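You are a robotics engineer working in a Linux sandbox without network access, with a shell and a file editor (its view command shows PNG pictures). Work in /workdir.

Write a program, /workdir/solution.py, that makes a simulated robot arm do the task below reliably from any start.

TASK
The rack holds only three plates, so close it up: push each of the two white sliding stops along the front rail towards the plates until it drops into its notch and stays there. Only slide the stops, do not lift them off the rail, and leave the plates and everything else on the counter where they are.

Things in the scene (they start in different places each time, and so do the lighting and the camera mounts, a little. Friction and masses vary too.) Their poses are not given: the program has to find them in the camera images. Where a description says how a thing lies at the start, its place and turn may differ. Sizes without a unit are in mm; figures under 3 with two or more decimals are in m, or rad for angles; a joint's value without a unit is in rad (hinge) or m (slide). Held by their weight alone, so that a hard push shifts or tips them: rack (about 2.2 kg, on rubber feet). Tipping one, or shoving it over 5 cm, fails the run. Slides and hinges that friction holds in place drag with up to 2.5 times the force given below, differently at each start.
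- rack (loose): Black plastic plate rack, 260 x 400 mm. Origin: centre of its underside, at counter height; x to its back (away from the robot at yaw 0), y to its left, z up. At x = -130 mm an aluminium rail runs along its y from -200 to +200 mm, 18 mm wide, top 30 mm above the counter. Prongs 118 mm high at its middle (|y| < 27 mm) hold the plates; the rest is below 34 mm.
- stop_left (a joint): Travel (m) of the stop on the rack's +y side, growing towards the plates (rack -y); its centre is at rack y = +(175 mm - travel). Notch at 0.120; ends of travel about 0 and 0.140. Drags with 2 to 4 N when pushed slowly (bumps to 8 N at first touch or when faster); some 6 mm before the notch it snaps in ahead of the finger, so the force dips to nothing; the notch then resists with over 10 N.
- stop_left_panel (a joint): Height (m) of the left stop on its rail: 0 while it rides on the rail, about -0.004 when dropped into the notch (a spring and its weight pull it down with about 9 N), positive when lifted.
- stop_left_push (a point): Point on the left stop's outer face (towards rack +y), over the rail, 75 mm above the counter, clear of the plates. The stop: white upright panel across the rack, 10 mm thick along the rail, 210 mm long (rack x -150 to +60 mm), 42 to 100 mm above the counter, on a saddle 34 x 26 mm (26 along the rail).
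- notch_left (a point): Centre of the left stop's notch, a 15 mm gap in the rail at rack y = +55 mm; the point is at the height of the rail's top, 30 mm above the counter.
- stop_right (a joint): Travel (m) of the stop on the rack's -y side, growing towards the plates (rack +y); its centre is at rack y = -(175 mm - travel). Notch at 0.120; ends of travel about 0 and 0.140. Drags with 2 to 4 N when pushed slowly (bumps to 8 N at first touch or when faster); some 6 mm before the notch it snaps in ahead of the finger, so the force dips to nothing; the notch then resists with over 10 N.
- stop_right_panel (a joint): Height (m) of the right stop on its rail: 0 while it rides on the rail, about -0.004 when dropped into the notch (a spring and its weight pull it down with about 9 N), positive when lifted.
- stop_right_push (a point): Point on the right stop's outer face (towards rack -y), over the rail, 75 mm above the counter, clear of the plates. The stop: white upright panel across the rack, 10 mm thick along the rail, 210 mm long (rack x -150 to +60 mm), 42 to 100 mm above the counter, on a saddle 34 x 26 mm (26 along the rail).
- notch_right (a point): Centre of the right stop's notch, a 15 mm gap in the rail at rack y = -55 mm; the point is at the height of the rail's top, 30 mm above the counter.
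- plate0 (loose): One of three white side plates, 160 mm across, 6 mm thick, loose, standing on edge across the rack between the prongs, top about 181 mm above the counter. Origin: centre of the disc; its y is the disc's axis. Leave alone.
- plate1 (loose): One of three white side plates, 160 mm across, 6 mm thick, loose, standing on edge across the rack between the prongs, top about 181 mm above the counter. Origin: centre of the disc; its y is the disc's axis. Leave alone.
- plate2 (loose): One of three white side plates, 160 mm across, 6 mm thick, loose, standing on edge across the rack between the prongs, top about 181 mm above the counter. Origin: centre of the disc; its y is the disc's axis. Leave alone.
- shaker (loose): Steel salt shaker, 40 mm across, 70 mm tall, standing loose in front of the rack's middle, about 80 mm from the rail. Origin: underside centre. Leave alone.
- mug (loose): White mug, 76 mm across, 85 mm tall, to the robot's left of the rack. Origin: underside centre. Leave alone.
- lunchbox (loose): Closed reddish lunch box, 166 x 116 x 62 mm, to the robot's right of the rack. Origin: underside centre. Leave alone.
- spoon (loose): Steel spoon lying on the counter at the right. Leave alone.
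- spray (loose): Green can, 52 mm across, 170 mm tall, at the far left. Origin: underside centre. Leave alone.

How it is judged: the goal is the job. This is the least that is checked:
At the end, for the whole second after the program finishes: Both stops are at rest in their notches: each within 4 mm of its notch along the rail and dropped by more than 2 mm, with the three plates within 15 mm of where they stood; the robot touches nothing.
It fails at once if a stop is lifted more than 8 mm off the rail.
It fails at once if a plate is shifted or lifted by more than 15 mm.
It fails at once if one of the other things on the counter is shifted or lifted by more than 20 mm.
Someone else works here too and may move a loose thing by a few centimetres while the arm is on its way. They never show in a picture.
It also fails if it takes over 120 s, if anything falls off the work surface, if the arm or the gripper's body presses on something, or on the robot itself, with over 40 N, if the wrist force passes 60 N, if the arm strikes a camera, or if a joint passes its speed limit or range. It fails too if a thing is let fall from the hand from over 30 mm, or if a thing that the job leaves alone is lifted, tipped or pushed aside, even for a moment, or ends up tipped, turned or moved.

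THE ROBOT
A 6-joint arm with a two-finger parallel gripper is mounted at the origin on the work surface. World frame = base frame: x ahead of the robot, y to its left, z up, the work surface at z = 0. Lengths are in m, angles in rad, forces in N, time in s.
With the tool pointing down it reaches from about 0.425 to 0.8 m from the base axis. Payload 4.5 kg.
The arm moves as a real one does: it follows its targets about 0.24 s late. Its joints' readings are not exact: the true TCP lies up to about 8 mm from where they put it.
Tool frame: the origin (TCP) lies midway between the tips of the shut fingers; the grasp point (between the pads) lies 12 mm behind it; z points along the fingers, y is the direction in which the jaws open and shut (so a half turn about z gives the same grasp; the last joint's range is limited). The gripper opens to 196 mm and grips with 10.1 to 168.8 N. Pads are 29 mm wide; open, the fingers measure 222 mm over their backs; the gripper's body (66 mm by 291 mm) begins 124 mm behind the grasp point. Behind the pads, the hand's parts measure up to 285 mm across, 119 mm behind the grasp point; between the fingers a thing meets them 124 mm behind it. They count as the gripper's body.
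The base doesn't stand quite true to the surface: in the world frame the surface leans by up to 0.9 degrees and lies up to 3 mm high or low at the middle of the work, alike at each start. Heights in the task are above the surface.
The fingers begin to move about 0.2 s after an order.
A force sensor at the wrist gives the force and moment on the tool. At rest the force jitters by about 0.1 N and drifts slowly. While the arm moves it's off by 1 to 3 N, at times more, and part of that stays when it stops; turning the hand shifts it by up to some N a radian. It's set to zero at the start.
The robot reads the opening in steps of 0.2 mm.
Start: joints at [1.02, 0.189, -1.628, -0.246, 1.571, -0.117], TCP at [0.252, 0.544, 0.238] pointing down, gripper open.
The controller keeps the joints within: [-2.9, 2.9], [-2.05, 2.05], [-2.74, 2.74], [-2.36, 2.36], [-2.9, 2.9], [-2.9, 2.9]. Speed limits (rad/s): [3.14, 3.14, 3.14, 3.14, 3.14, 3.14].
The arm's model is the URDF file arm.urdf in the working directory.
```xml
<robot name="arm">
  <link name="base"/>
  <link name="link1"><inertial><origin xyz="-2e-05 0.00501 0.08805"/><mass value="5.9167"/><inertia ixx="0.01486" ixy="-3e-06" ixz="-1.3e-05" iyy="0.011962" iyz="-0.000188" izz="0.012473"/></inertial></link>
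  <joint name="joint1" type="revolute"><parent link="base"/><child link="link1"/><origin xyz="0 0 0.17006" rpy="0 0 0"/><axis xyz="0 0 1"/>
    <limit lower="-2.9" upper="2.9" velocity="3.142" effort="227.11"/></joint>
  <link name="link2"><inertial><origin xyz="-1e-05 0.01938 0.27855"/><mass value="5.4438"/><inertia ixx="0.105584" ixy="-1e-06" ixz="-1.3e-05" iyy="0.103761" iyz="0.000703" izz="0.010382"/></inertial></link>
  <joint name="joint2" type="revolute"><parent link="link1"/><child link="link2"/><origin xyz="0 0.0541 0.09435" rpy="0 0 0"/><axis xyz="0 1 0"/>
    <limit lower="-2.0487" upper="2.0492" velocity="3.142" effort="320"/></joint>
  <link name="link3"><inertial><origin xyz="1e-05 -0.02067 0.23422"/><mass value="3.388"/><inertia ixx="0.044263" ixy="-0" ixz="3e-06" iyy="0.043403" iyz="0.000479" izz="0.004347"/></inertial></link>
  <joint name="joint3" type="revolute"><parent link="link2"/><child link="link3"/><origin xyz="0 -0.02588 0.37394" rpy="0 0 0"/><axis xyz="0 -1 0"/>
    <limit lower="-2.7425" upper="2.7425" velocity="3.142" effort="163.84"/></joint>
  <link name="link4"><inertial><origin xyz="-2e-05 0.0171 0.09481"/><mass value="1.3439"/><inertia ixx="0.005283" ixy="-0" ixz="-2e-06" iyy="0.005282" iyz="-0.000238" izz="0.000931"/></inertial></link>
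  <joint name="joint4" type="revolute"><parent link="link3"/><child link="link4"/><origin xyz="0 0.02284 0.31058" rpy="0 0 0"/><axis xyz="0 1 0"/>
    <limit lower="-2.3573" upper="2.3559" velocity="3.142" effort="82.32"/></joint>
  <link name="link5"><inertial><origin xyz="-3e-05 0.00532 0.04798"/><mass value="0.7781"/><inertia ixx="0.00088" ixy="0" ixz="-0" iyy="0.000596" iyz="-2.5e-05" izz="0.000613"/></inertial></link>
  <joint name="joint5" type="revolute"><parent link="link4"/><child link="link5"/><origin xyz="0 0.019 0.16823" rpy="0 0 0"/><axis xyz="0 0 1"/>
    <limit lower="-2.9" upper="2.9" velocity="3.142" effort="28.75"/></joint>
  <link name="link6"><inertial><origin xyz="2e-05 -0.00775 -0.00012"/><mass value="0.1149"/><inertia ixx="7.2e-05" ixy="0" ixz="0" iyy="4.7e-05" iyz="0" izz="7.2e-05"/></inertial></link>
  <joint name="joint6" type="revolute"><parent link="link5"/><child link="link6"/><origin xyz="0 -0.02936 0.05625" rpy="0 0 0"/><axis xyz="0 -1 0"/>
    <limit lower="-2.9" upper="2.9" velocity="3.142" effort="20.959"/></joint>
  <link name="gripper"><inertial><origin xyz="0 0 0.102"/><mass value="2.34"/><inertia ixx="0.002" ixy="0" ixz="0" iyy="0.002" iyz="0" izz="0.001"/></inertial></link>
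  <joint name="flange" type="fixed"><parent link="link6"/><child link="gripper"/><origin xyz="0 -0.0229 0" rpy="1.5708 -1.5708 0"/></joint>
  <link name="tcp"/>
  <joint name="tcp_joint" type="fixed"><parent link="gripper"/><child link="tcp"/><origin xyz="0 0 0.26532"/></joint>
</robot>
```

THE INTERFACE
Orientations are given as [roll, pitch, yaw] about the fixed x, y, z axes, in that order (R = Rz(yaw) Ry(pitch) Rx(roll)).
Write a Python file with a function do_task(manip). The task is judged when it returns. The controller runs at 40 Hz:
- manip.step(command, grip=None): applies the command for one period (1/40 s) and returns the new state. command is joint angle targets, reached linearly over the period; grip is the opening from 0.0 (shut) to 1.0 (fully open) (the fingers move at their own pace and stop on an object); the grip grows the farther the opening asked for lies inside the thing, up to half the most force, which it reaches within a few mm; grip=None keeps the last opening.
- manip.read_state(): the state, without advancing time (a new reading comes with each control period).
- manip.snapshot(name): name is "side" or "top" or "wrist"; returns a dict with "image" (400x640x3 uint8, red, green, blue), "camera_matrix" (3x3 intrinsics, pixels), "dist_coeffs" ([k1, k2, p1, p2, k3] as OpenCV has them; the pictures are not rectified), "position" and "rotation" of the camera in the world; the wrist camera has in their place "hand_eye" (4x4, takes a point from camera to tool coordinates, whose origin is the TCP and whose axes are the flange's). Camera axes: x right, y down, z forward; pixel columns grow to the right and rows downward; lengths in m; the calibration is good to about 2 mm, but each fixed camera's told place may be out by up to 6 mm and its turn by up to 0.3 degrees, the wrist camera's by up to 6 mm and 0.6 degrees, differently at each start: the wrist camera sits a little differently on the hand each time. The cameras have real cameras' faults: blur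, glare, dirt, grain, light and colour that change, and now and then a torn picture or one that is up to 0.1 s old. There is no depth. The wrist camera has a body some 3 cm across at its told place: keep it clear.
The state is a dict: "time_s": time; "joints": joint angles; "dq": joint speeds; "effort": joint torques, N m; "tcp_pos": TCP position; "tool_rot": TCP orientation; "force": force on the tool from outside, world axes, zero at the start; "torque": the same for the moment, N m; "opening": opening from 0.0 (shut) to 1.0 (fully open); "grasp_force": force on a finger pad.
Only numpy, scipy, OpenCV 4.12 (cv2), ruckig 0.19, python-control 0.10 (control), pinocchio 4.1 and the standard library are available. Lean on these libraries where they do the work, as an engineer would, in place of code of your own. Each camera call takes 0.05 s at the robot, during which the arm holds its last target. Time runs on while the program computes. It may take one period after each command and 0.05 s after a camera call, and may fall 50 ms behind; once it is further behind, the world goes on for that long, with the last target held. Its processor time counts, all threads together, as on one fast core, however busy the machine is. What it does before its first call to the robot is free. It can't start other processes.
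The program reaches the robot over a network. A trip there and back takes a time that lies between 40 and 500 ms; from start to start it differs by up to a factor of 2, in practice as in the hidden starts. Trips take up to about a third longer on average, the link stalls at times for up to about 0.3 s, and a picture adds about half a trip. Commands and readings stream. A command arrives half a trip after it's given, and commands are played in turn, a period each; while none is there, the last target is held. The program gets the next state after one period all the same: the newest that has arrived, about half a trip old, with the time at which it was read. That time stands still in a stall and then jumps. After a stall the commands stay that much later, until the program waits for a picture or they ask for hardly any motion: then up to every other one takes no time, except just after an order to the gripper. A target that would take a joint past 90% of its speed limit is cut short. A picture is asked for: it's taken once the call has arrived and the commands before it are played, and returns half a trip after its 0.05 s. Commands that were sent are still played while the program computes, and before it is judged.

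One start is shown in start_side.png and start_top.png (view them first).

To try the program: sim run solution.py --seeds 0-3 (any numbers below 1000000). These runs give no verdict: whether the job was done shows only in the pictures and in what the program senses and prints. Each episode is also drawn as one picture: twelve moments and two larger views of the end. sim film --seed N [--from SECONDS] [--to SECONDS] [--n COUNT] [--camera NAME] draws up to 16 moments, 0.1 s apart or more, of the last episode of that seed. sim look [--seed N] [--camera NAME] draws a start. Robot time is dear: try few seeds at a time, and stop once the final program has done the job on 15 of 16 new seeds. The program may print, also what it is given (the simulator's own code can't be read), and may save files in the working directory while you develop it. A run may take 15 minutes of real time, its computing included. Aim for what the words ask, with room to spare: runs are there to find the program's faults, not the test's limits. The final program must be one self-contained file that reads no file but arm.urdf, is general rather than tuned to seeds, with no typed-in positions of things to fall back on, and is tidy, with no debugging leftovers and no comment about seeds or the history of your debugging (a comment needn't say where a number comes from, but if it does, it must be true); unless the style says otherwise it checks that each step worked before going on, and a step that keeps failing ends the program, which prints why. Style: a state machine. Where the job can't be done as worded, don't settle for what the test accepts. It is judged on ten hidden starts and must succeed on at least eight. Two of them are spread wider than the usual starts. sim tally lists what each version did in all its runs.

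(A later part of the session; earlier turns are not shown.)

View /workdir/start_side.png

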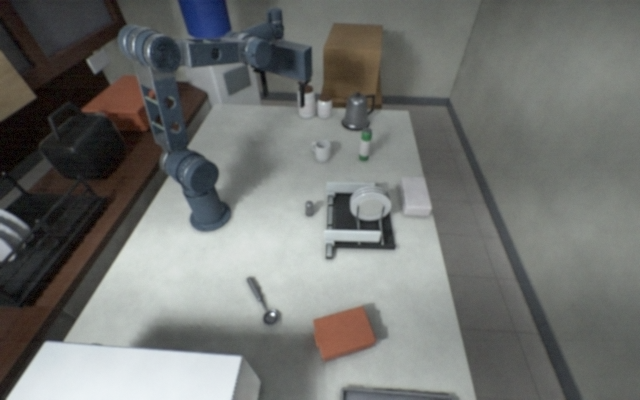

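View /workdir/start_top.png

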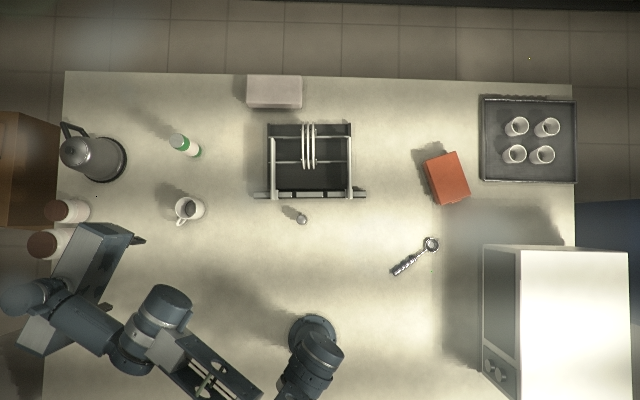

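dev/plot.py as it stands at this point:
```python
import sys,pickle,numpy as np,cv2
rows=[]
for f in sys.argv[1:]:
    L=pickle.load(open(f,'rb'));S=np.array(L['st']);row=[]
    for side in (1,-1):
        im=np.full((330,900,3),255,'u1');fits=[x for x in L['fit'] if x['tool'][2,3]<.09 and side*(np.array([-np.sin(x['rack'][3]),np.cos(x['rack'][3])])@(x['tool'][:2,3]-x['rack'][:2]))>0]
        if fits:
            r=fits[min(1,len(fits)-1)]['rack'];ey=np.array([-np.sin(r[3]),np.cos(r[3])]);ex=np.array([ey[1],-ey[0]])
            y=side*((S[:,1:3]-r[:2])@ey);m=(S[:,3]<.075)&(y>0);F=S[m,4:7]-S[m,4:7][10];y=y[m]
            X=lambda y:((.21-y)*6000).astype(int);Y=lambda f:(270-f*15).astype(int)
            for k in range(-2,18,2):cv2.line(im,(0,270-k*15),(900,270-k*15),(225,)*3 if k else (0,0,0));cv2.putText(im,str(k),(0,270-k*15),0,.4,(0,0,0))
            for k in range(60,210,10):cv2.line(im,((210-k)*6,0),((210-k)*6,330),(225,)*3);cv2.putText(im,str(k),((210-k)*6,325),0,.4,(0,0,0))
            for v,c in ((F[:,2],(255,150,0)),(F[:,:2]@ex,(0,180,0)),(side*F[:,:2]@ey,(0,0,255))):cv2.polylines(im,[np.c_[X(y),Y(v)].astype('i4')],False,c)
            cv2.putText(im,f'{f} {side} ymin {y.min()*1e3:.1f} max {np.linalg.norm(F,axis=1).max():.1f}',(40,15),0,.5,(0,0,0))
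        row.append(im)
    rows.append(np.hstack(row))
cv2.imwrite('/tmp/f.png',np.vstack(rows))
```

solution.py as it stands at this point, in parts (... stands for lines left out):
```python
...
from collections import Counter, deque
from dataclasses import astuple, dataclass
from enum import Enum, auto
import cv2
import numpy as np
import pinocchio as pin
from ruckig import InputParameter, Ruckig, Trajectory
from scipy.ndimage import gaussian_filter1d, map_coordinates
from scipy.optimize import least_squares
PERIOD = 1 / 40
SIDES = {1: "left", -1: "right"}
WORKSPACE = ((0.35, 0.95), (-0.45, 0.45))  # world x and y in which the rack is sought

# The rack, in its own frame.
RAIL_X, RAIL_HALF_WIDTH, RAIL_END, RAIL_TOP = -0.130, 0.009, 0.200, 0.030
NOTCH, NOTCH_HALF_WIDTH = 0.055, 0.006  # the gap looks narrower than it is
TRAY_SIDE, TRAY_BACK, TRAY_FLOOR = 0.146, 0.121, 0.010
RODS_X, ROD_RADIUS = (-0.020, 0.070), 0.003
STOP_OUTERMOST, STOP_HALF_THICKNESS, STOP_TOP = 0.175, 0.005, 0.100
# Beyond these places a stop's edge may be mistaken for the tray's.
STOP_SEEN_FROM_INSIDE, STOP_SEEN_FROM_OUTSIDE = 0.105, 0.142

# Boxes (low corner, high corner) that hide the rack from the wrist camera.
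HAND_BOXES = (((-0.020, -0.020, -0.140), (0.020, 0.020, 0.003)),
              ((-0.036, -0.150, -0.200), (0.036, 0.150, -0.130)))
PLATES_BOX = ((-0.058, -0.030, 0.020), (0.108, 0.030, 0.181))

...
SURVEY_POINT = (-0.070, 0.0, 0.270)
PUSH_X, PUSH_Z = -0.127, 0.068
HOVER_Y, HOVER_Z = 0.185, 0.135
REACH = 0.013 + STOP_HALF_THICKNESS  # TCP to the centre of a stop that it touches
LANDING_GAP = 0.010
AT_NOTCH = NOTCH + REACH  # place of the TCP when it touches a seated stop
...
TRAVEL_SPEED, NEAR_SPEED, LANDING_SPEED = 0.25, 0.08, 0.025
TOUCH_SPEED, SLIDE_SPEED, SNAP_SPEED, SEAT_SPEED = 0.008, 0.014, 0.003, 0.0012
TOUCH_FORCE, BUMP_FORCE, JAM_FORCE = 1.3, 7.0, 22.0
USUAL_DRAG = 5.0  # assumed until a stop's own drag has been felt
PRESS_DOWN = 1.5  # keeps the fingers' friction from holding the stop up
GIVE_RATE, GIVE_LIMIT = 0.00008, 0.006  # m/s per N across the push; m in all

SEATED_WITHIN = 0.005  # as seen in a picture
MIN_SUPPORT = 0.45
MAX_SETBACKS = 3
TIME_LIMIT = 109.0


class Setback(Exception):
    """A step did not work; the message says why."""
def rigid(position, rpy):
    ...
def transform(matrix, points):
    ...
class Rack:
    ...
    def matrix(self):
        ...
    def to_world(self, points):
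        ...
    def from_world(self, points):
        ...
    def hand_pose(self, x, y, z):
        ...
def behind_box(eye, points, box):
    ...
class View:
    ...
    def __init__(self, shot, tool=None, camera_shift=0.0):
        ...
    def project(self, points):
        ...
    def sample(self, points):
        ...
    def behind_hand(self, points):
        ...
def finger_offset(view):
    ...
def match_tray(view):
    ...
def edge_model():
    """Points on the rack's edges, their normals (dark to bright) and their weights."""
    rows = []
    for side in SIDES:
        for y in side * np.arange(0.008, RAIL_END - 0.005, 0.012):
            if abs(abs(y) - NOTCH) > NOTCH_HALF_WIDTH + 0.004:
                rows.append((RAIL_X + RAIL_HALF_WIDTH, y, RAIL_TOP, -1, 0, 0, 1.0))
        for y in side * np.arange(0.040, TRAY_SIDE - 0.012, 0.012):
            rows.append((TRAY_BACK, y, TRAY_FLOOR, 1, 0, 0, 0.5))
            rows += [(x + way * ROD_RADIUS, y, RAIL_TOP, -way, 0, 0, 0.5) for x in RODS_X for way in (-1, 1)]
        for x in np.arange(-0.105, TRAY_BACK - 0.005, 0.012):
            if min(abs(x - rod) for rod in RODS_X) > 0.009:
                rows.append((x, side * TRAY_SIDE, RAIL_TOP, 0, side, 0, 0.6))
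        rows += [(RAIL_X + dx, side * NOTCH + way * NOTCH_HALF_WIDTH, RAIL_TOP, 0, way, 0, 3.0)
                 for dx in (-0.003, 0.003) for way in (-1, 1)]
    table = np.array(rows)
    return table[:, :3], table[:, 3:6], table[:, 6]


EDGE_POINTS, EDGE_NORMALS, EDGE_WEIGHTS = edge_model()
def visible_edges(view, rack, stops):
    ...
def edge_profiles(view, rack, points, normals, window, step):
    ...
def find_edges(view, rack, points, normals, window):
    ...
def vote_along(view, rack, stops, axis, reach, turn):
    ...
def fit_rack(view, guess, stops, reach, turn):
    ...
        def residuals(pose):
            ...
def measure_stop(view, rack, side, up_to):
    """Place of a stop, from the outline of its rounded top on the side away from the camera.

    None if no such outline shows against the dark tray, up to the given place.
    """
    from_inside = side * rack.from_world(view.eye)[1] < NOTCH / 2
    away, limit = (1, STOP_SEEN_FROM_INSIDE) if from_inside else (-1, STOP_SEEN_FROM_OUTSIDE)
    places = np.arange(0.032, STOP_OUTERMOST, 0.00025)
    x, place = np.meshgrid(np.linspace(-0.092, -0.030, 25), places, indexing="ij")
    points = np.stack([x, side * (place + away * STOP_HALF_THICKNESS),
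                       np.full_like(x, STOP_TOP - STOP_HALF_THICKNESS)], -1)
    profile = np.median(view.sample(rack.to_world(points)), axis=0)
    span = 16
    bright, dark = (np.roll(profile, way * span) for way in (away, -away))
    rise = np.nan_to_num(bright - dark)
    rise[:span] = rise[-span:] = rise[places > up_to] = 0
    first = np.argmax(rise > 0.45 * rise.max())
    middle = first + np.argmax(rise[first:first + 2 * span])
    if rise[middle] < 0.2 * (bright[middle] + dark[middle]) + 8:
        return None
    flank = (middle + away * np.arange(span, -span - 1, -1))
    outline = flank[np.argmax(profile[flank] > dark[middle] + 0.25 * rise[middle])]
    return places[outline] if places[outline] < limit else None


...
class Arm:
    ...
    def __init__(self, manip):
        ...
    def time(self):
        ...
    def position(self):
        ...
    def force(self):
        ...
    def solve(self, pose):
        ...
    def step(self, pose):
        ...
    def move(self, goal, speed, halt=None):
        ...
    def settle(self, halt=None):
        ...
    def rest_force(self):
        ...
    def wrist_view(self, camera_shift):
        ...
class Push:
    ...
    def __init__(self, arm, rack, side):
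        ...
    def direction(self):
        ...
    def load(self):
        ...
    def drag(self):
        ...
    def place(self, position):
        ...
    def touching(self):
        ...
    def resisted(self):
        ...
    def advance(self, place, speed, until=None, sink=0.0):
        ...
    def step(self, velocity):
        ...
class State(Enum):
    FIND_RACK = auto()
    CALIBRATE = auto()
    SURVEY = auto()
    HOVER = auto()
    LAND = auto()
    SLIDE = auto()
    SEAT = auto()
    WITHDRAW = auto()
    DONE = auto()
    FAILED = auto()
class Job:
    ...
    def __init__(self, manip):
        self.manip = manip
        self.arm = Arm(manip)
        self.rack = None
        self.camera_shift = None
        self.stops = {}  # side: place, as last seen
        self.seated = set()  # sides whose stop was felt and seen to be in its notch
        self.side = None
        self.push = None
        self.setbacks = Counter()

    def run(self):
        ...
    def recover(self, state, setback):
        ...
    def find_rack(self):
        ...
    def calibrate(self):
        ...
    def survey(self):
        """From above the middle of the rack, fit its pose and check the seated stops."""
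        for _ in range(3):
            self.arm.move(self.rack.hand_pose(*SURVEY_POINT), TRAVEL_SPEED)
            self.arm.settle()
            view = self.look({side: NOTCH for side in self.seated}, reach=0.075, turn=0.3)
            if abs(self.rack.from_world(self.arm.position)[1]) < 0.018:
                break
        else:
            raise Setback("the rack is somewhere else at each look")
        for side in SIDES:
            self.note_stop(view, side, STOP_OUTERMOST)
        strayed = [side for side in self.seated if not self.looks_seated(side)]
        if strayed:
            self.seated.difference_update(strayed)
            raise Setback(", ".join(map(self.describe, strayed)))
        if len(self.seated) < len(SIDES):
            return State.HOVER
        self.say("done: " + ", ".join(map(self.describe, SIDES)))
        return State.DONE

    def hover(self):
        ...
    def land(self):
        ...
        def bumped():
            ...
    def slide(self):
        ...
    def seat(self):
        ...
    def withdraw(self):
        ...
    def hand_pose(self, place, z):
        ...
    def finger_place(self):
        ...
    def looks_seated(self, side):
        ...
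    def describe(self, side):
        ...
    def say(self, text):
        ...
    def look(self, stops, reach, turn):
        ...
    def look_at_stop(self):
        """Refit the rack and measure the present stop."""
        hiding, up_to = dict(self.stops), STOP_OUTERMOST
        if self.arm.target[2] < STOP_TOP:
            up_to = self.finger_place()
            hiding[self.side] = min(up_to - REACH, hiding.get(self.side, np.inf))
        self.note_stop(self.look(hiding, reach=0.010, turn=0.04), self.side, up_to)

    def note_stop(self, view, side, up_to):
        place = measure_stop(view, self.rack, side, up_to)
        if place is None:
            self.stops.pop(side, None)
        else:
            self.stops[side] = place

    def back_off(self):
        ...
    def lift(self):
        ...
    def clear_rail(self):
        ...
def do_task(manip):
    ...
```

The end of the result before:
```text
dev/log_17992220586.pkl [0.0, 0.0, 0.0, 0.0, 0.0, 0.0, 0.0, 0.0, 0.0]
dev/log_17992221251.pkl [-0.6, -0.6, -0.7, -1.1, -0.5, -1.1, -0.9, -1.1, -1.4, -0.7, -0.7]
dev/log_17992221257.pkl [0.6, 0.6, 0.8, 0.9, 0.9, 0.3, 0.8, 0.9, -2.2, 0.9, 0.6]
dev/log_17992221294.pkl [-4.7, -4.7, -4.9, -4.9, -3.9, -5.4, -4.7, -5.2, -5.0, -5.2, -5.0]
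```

```bash
cd /workdir; mv dev/log_* dev/old; cat solution.py dev/hook.py > dev/run.py; sim run dev/run.py --seeds 2,3,5,7,8 | awk '/^ +stop/{printf " | %s",$2" "$3;next}{printf "\n%s",$0}'; python3 dev/plot.py dev/log_*
```

View /tmp/f.png

```text

seed 2: ran (65.49 s, 0.5 s of it while the program computed)
  peaks (forces smoothed over 0.04 s; joint_speed as a share of its limit): {'wrist_N': 11.18, 'joint_speed': 0.2}
  printed:
      t=6.4 rack 665.6 -32.3 1.4 2.5 sup 0.73 tcp [-55.7  -4.  268.6] F [-0.6 -0.5  0.1] | 1 None | -1 None
      t=9.2 rack 663.0 -29.9 3.3 2.1 sup 0.87 tcp [-125.7  181.8  131.7] F [-0.5 -0.8 -0.1] | 1 132.0
      t=13.8 rack 663.6 -30.1 1.7 2.1 sup 0.95 tcp [-127.8  160.    66.4] F [-0.7 -0.6  0. ] | 1 132.3
      t=21.3 rack 664.0 -31.2 0.0 2.1 sup 0.96 tcp [-127.4  105.8   68.4] F [0.  7.  1.9] | 1 88.8
      t=32.5 rack 663.9 -31.2 -0.7 2.1 sup 0.84 tcp [-127.7   79.4   68.1] F [-0.9 -0.5 -0. ] | 1 55.3
    [ 32.5 s] seated: left stop seen +0.3 mm from its notch
      t=36.3 rack 668.4 -34.7 1.4 2.1 sup 0.87 tcp [-131.4 -181.3  133.6] F [-0.6 -0.3 -0. ] | -1 124.0
      t=41.0 rack 668.7 -34.1 1.3 2.1 sup 1.00 tcp [-127.2 -152.6   66.7] F [-1.  -0.4 -0.1] | -1 124.0
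      t=48.0 rack 667.8 -32.7 1.4 2.2 sup 1.00 tcp [-127.1 -106.1   66.6] F [-2.3 -8.4  1.2] | -1 89.5
      t=60.6 rack 667.7 -32.3 2.1 2.1 sup 0.79 tcp [-127.4  -78.3   64.3] F [-0.9 -0.4 -0. ] | -1 54.8
    [ 60.6 s] seated: right stop seen -0.2 mm from its notch
      t=64.0 rack 665.0 -33.0 1.5 2.2 sup 1.00 tcp [-67.3   0.7 268.5] F [-0.5 -0.8 -0. ] | 1 56.5 | -1 54.5
    [ 64.0 s] done: left stop seen +1.5 mm from its notch, right stop seen -0.5 mm from its notch
    dev/log_17992222671.pkl shift -2.7755575615628914e-17
seed 3: ran (73.28 s, 0.39 s of it while the program computed)
  peaks (forces smoothed over 0.04 s; joint_speed as a share of its limit): {'wrist_N': 10.88, 'joint_speed': 0.2}
  printed:
      t=7.4 rack 677.4 -44.5 3.8 13.0 sup 0.86 tcp [-63.8  -5.8 266.3] F [ 0.3 -0.4 -0.5] | 1 97.3 | -1 None
      t=10.6 rack 676.0 -44.4 2.8 12.8 sup 0.79 tcp [-126.4  184.1  132.2] F [ 0.1 -0.7 -0.2] | 1 None
      t=15.7 rack 677.1 -42.9 6.0 12.6 sup 0.65 tcp [-129.1  201.3   62. ] F [ 0.1 -0.8 -0.3] | 1 None
      t=27.9 rack 677.6 -44.4 1.8 12.9 sup 0.92 tcp [-127.9  107.    66.7] F [0.2 6.7 1.4] | 1 90.0
      t=40.0 rack 677.6 -44.7 1.5 12.7 sup 0.81 tcp [-128.4   78.6   66.4] F [ 0.3 -0.7  0.2] | 1 54.5
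    [ 40.0 s] seated: left stop seen -0.5 mm from its notch
      t=44.2 rack 681.0 -46.4 5.4 12.8 sup 0.88 tcp [-130.3 -182.3  129.6] F [-0.  -0.5 -0.1] | -1 113.5
      t=49.5 rack 682.1 -46.1 6.5 13.0 sup 1.00 tcp [-128.5 -141.2   61.5] F [ 0.4 -0.5 -0. ] | -1 113.5
      t=56.0 rack 681.5 -45.0 6.5 13.0 sup 1.00 tcp [-128.5 -105.2   61.5] F [ 1.2 -6.7  0.1] | -1 88.0
      t=67.8 rack 680.9 -44.6 5.1 13.0 sup 0.79 tcp [-128.1  -79.5   61. ] F [ 0.4 -0.5 -0.2] | -1 55.0
    [ 67.8 s] seated: right stop seen +0.0 mm from its notch
      t=71.6 rack 677.2 -44.6 3.9 13.0 sup 1.00 tcp [-66.4  -1.  266.1] F [ 0.2 -0.6 -0.2] | 1 56.0 | -1 54.8
    [ 71.6 s] done: left stop seen +1.0 mm from its notch, right stop seen -0.2 mm from its notch
    dev/log_17992222750.pkl shift 0.0007499999999999729
seed 5: ran (72.87 s, 0.26 s of it while the program computed)
  peaks (forces smoothed over 0.04 s; joint_speed as a share of its limit): {'wrist_N': 9.14, 'joint_speed': 0.22}
  printed:
      t=6.7 rack 610.9 117.7 -1.4 -0.5 sup 0.89 tcp [-71.    6.6 271.4] F [ 1.8 -0.5  0.1] | 1 None | -1 None
      t=9.8 rack 608.9 122.0 1.1 -0.4 sup 0.81 tcp [-124.7  180.9  133.9] F [ 1.6 -0.5  0.3] | 1 108.8
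      t=15.2 rack 608.9 119.8 -2.5 -0.6 sup 0.98 tcp [-127.5  138.5   70.5] F [ 1.2 -0.5  0.1] | 1 109.5
      t=21.6 rack 608.9 119.0 -4.2 -0.6 sup 0.98 tcp [-127.2  105.4   72.5] F [2.8 6.1 1. ] | 1 89.5
      t=33.6 rack 609.2 118.6 -4.7 -0.7 sup 0.92 tcp [-127.3   79.    71.4] F [ 1.8 -0.7 -0.1] | 1 55.8
    [ 33.6 s] seated: left stop seen +0.8 mm from its notch
      t=37.8 rack 612.8 116.4 -0.5 -0.5 sup 0.62 tcp [-131.3 -182.3  135.4] F [ 1.3 -0.6 -0.2] | -1 None
      t=42.9 rack 613.9 114.9 0.4 -0.6 sup 0.65 tcp [-127.6 -201.8   67.6] F [ 1.1 -0.6  0. ] | -1 None
      t=55.2 rack 613.3 117.5 1.7 -0.4 sup 0.95 tcp [-128.2 -106.8   66.1] F [-0.  -7.  -0.2] | -1 88.8
      t=67.4 rack 613.3 118.7 2.7 -0.5 sup 0.86 tcp [-128.2  -80.1   63.5] F [ 1.2 -0.4 -0.2] | -1 55.3
    [ 67.4 s] seated: right stop seen +0.3 mm from its notch
      t=71.2 rack 610.9 117.0 -0.3 -0.4 sup 0.97 tcp [-67.6   1.7 270.3] F [ 1.3 -0.5  0. ] | 1 57.3 | -1 52.5
    [ 71.2 s] done: left stop seen +2.3 mm from its notch, right stop seen -2.5 mm from its notch
    dev/log_17992222780.pkl shift -0.0012500000000000289
seed 7: ran (76.18 s, 0.36 s of it while the program computed)
  peaks (forces smoothed over 0.04 s; joint_speed as a share of its limit): {'wrist_N': 13.0, 'joint_speed': 0.2}
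  printed:
      t=6.6 rack 647.5 64.5 1.3 7.1 sup 0.88 tcp [-61.9   2.1 268.7] F [-0.1 -0.9  0.3] | 1 103.0 | -1 None
      t=9.6 rack 647.7 67.2 1.9 7.1 sup 0.77 tcp [-127.4  182.4  133.1] F [-0.  -1.  -0.2] | 1 None
      t=14.7 rack 648.8 69.1 4.3 7.0 sup 0.65 tcp [-128.9  200.9   63.7] F [-0.2 -1.4 -0.2] | 1 None
      t=27.0 rack 648.7 67.5 1.4 7.0 sup 1.00 tcp [-128.   107.    67.1] F [-1.1  7.3  3.2] | 1 90.3
      t=38.4 rack 648.5 67.7 0.7 7.1 sup 0.95 tcp [-128.2   79.2   67.1] F [-0.1 -1.3 -0.2] | 1 55.5
    [ 38.4 s] seated: left stop seen +0.5 mm from its notch
      t=42.5 rack 649.9 64.6 4.1 7.1 sup 0.92 tcp [-128.  -181.7  130.9] F [-0.1 -1.3 -0.4] | -1 None
      t=47.4 rack 652.1 63.1 5.4 7.1 sup 0.96 tcp [-128.9 -201.3   62.6] F [-0.2 -1.2 -0.2] | -1 None
      t=58.2 rack 650.8 66.3 4.2 7.2 sup 1.00 tcp [-128.9 -107.7   63.5] F [-0.7 -7.7  0.9] | -1 90.5
      t=70.9 rack 650.2 66.5 2.1 7.2 sup 0.79 tcp [-128.6  -78.3   63.7] F [-0.1 -1.1 -0.3] | -1 54.3
    [ 70.9 s] seated: right stop seen -0.7 mm from its notch
      t=74.5 rack 647.3 65.2 2.1 7.2 sup 1.00 tcp [-67.    0.9 267.9] F [-0.1 -1.2 -0.2] | 1 57.3 | -1 54.5
    [ 74.5 s] done: left stop seen +2.3 mm from its notch, right stop seen -0.5 mm from its notch
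    dev/log_17992222797.pkl shift 0.002124999999999974
seed 8: ran (66.41 s, 0.39 s of it while the program computed)
  peaks (forces smoothed over 0.04 s; joint_speed as a share of its limit): {'wrist_N': 11.54, 'joint_speed': 0.21}
  printed:
      t=6.3 rack 582.3 72.5 2.9 20.4 sup 0.79 tcp [-68.3  -4.  267.1] F [-1.   2.   0.2] | 1 None | -1 None
      t=9.3 rack 579.6 73.9 4.1 20.4 sup 0.87 tcp [-124.9  182.8  130.9] F [-0.8  2.   0.1] | 1 136.8
      t=14.2 rack 580.2 74.7 3.1 20.5 sup 1.00 tcp [-127.9  164.3   64.9] F [-0.9  2.   0. ] | 1 136.8
      t=22.1 rack 580.9 73.7 1.3 20.4 sup 0.88 tcp [-128.2  105.3   67.4] F [-0.3  7.8 -3.3] | 1 87.8
      t=33.2 rack 581.4 74.1 1.0 20.3 sup 0.80 tcp [-128.6   79.5   66.2] F [-1.2  1.5 -0.1] | 1 55.3
    [ 33.2 s] seated: left stop seen +0.3 mm from its notch
      t=37.2 rack 586.6 72.3 3.4 20.4 sup 0.85 tcp [-131.2 -181.5  131.6] F [-1.1  1.7 -0. ] | -1 114.3
      t=42.3 rack 586.8 73.6 3.6 20.5 sup 1.00 tcp [-128.1 -143.    64.4] F [-1.2  1.9 -0.1] | -1 114.5
      t=48.8 rack 585.9 73.9 3.2 20.4 sup 1.00 tcp [-127.4 -105.    64.8] F [ 0.4 -5.   0.1] | -1 88.0
      t=61.2 rack 585.0 74.1 2.0 20.5 sup 0.79 tcp [-127.1  -78.3   63.8] F [-0.9  1.6 -0.2] | -1 53.8
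    [ 61.2 s] seated: right stop seen -1.2 mm from its notch
      t=64.8 rack 582.1 72.1 2.4 20.5 sup 1.00 tcp [-66.7   0.8 267.6] F [-0.8  1.5 -0. ] | 1 56.8 | -1 53.8
    [ 64.8 s] done: left stop seen +1.8 mm from its notch, right stop seen -1.2 mm from its notch
    dev/log_17992223380.pkl shift 0.0027499999999999747
seed 2 drawn, picture: /workdir/pics/film_14_2.png
seed 3 drawn, picture: /workdir/pics/film_14_3.png
seed 5 drawn, picture: /workdir/pics/film_14_5.png
seed 7 drawn, picture: /workdir/pics/film_14_7.png
seed 8 drawn, picture: /workdir/pics/film_14_8.png
5 run
```

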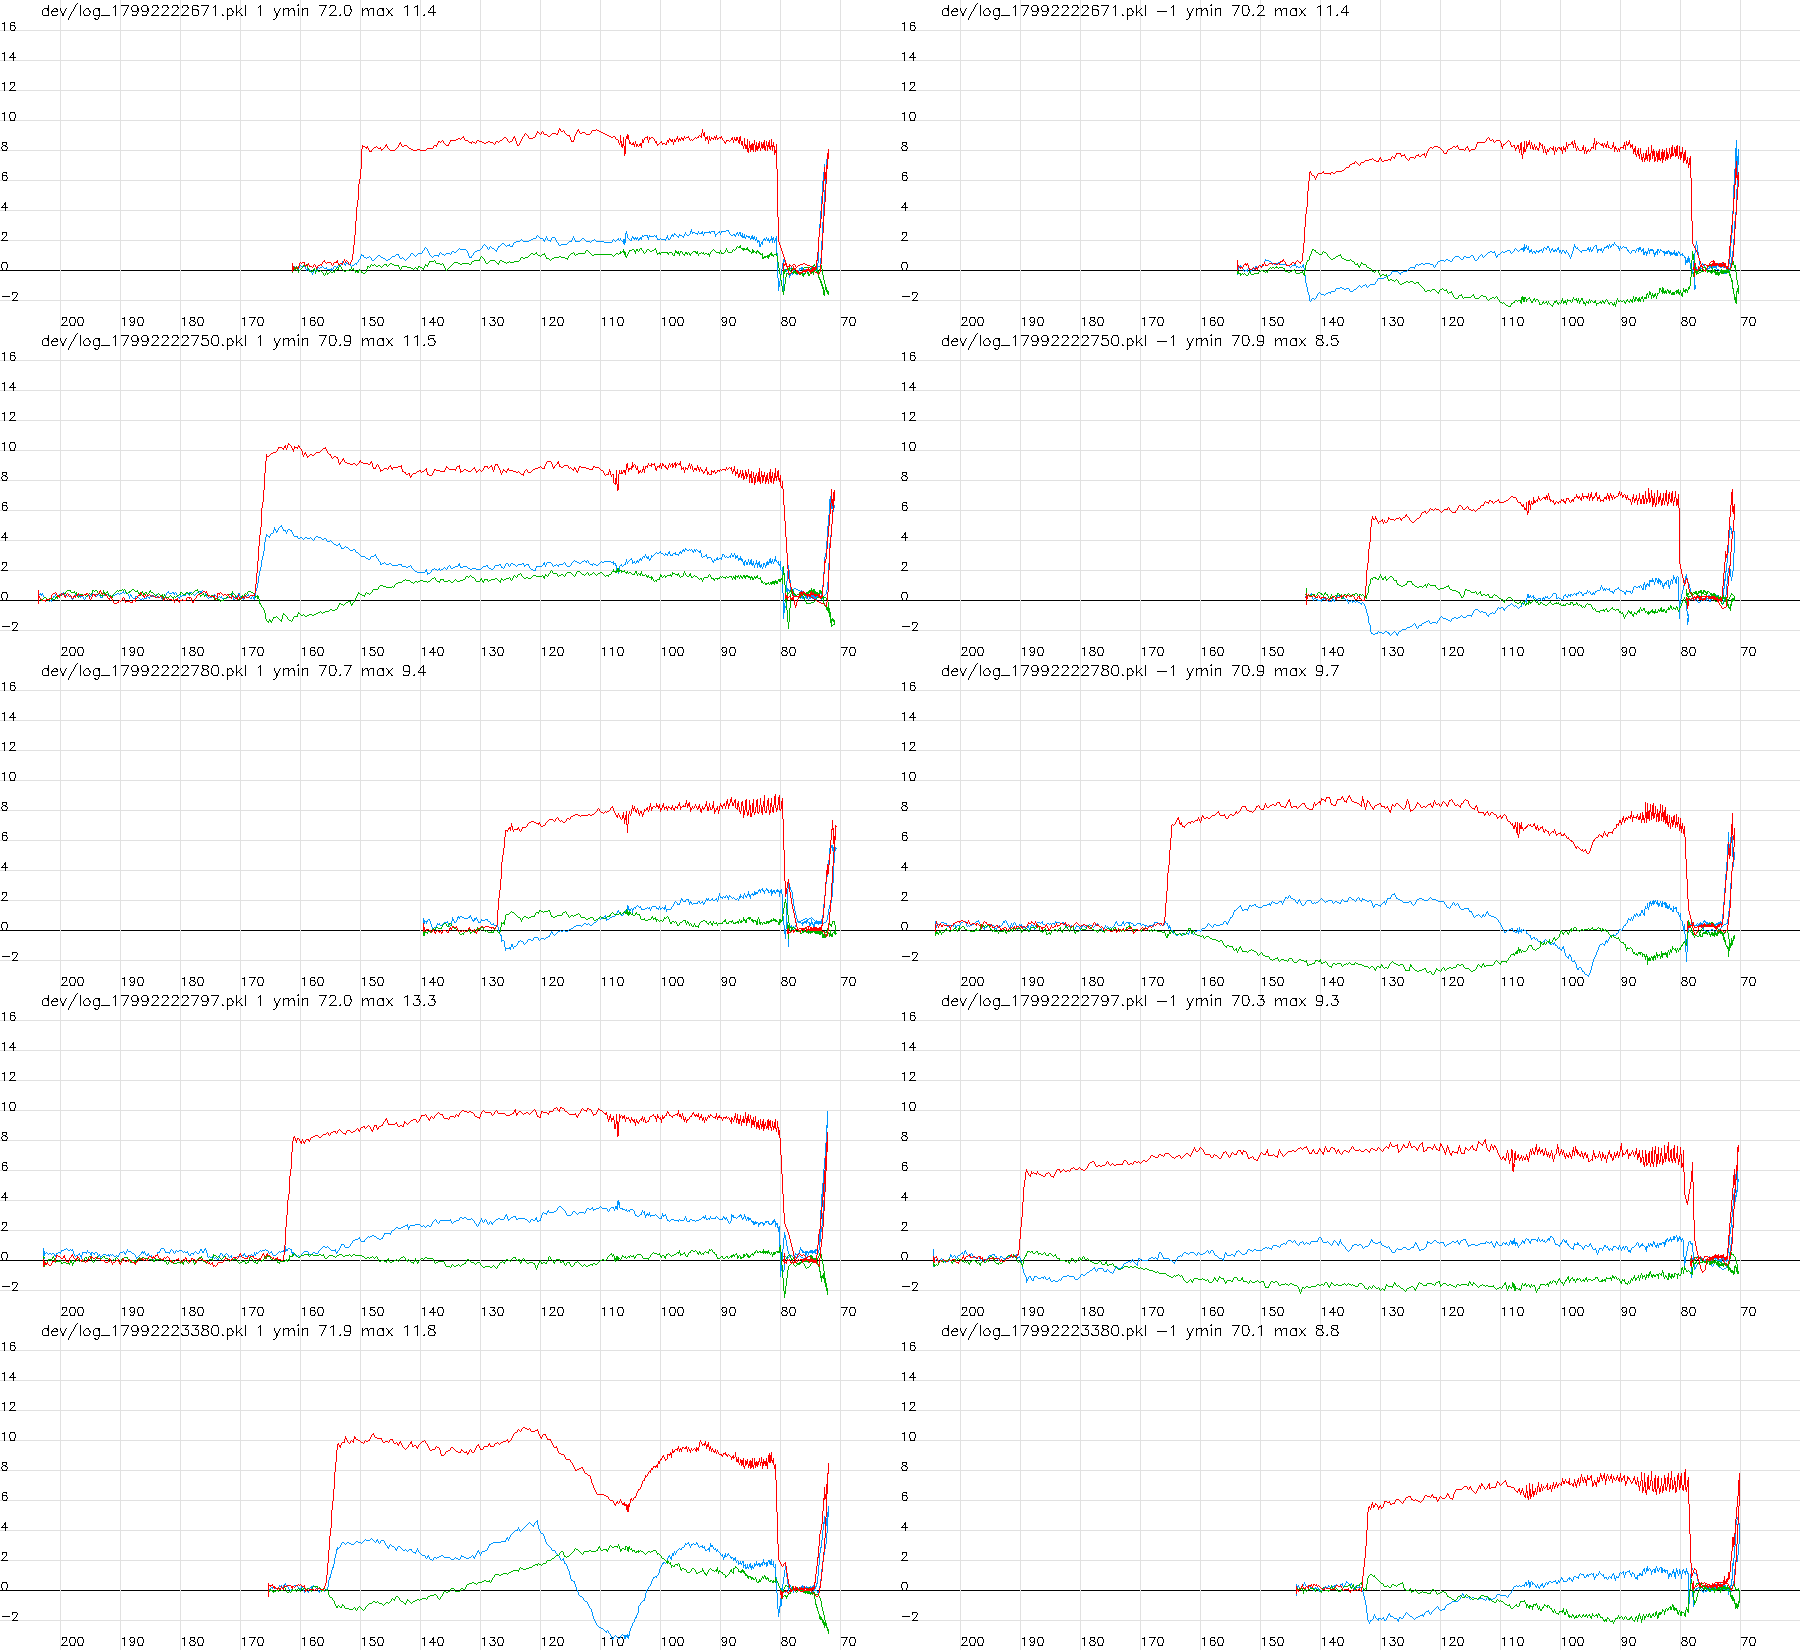

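```bash
cd /workdir; python3 - <<'E'
s=open('solution.py').read()
def cut(a,b,new):
    global s
    i=s.index(a);j=s.index(b,i);s=s[:i]+new+s[j:]
def rep(a,b):
    global s
    assert s.count(a)==1,a
    s=s.replace(a,b)
rep('''# Beyond these places a stop's edge may be mistaken for the tray's.
STOP_SEEN_FROM_INSIDE, STOP_SEEN_FROM_OUTSIDE = 0.105, 0.142''',"STOP_OVER_TRAY = 0.142  # beyond this place, the tray's edge may be mistaken for a stop")
cut('    from_inside =','    places = np','    away = 1 if side * rack.from_world(view.eye)[1] < NOTCH / 2 else -1\n')
rep('if places[outline] < limit','if places[outline] < STOP_OVER_TRAY')
rep('flank = (middle + away * np.arange(span, -span - 1, -1))','flank = middle + away * np.arange(span, -span - 1, -1)')
rep('''        for side in SIDES:
            self.note_stop(view, side, STOP_OUTERMOST)
''','''        self.stops = {}
        for side in self.seated:
            self.note_stop(view, side, NOTCH + 0.020)
''')
rep('''            view = self.look({side: NOTCH for side in self.seated}, reach=0.075, turn=0.3)
''','''            view = self.look([(side, NOTCH) for side in self.seated], reach=0.075, turn=0.3)
''') if False else None
cut('    def look(','    def note_stop','''    def look(self, layouts, reach, turn):
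        """Refit the rack's pose in a new wrist picture, which is returned.

        Each layout is a guess at the stops' places, and so at which edges they hide.
        """
        for _ in range(3):
            view = self.arm.wrist_view(self.camera_shift)
            for stops in layouts:
                rack, support = fit_rack(view, self.rack, stops, reach, turn)
                if support >= MIN_SUPPORT:
                    self.rack = rack
                    return view
        raise Setback(f"the rack is not where it was expected (support {support:.2f})")

    def look_at_stop(self):
        """Refit the rack and measure the present stop."""
        up_to = self.finger_place() if self.arm.target[2] < STOP_TOP else STOP_OUTERMOST + REACH
        if self.side in self.stops or self.push is not None:
            places = [min(self.stops.get(self.side, STOP_OUTERMOST), up_to - REACH)]
        else:
            places = [STOP_OUTERMOST, TRAY_SIDE, NOTCH]
        view = self.look([{**self.stops, self.side: place} for place in places], reach=0.010, turn=0.04)
        self.note_stop(view, self.side, up_to)

''')
rep('self.look({side: NOTCH for side in self.seated}, reach','self.look([dict.fromkeys(self.seated, NOTCH)], reach')
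rep('MIN_SUPPORT = 0.45','MIN_SUPPORT = 0.55')
open('solution.py','w').write(s)
E
cat > dev/t8.py <<'E'
import sys;sys.path.insert(0,'.')
from solution import *
import pickle,glob
rng=np.random.default_rng(1);n=0;bad=[];good=[];sv=[]
for f in sorted(glob.glob('dev/log_*')+glob.glob('dev/old/log_1799222125*')+glob.glob('dev/old/log_1799222129*')):
    L=pickle.load(open(f,'rb'))
    for F in L['fit']:
        v=View(L['shots'][F['shot']],F['tool'],F['shift']);g=Rack(*F['rack']);p=g.from_world(F['tool'][:3,3])
        if p[2]>.2:
            for k in range(12):
                r,s=fit_rack(v,Rack(*(np.array(F['rack'])+rng.uniform(-1,1,4)*[.05,.05,.005,.2])),F['stops'] if F['t']>20 else {},.075,.3);sv.append((np.hypot(r.x-g.x,r.y-g.y),s))
        elif p[2]>.1:
            side=int(np.sign(p[1]));base={} if side>0 else {1:NOTCH}
            def go(G):
                for pl in (STOP_OUTERMOST,TRAY_SIDE,NOTCH):
                    r,s=fit_rack(v,G,{**base,side:pl},.01,.04)
                    if s>=MIN_SUPPORT:return r,s,pl
                return None,s,pl
            r,s,pl=go(Rack(*F['guess']));good.append((round(s,2),pl))
            for k in range(25):
                a=rng.uniform(0,7);d=rng.uniform(.02,.045);r,s,pl=go(Rack(g.x+d*np.cos(a),g.y+d*np.sin(a),g.z,g.yaw+rng.uniform(-.03,.03)));n+=1
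                if r is not None:bad.append((np.round(g.from_world((r.x,r.y,0))[:2]*1e3).tolist(),round(float(s),2),pl))
print(good,'\n',n,len(bad),bad);sv=np.array(sv);print('survey',len(sv),'wrong',sv[sv[:,0]>.004],'min sup',np.sort(sv[:,1])[:5])
E
OMP_NUM_THREADS=1 python3 dev/t8.py
```

```text
[(np.float64(0.86), 0.175), (np.float64(0.85), 0.175), (np.float64(0.77), 0.175), (np.float64(0.87), 0.175), (np.float64(0.79), 0.175), (np.float64(0.62), 0.175), (np.float64(0.77), 0.175), (np.float64(1.0), 0.175), (np.float64(0.83), 0.175), (np.float64(0.83), 0.175), (np.float64(0.86), 0.175), (np.float64(0.83), 0.175), (np.float64(0.91), 0.175), (np.float64(0.81), 0.175), (np.float64(0.83), 0.175), (np.float64(0.83), 0.175)] 
 400 57 [([11.0, 1.0], 0.57, 0.175), ([12.0, 0.0], 0.57, 0.175), ([0.0, -1.0], 0.96, 0.146), ([1.0, 0.0], 0.8, 0.055), ([-0.0, 1.0], 0.83, 0.175), ([0.0, 39.0], 0.63, 0.055), ([-1.0, 1.0], 0.83, 0.175), ([0.0, 39.0], 0.63, 0.055), ([0.0, -1.0], 0.83, 0.175), ([-1.0, -3.0], 0.77, 0.175), ([-0.0, -2.0], 0.77, 0.175), ([-1.0, -3.0], 0.77, 0.175), ([-1.0, -4.0], 0.77, 0.175), ([-0.0, -0.0], 0.85, 0.055), ([0.0, 53.0], 0.61, 0.055), ([1.0, 1.0], 0.82, 0.175), ([0.0, 1.0], 0.76, 0.055), ([0.0, -22.0], 0.76, 0.055), ([0.0, 11.0], 0.85, 0.055), ([0.0, 11.0], 0.85, 0.055), ([0.0, 12.0], 0.85, 0.055), ([-0.0, -18.0], 0.86, 0.055), ([0.0, -0.0], 1.0, 0.175), ([0.0, -0.0], 1.0, 0.175), ([-0.0, -0.0], 0.9, 0.055), ([0.0, 52.0], 0.61, 0.055), ([1.0, 52.0], 0.61, 0.055), ([0.0, 0.0], 0.83, 0.175), ([19.0, -28.0], 0.59, 0.055), ([-1.0, 47.0], 0.63, 0.055), ([0.0, -0.0], 0.79, 0.175), ([0.0, 8.0], 0.8, 0.055), ([0.0, 8.0], 0.78, 0.055), ([0.0, 8.0], 0.78, 0.055), ([-1.0, 4.0], 0.83, 0.175), ([0.0, 8.0], 0.78, 0.055), ([0.0, -1.0], 0.87, 0.146), ([0.0, 1.0], 0.86, 0.175), ([2.0, 10.0], 0.84, 0.055), ([0.0, 0.0], 0.91, 0.175), ([0.0, -0.0], 0.91, 0.175), ([0.0, 0.0], 0.91, 0.175), ([-2.0, 6.0], 0.84, 0.175), ([-2.0, 5.0], 0.78, 0.175), ([-0.0, 1.0], 0.62, 0.175), ([-0.0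, 0.0], 0.89, 0.175), ([16.0, -0.0], 0.55, 0.055), ([1.0, 34.0], 0.68, 0.055), ([1.0, 34.0], 0.68, 0.055), ([0.0, -15.0], 0.75, 0.055), ([16.0, -0.0], 0.55, 0.055), ([-0.0, -0.0], 0.8, 0.055), ([1.0, 33.0], 0.68, 0.055), ([0.0, -15.0], 0.75, 0.055), ([0.0, -0.0], 0.83, 0.175), ([0.0, -0.0], 0.83, 0.175), ([16.0, -0.0], 0.55, 0.055)]
survey 192 wrong [] min sup [0.73076923 0.73076923 0.73076923 0.73076923 0.73076923]
```

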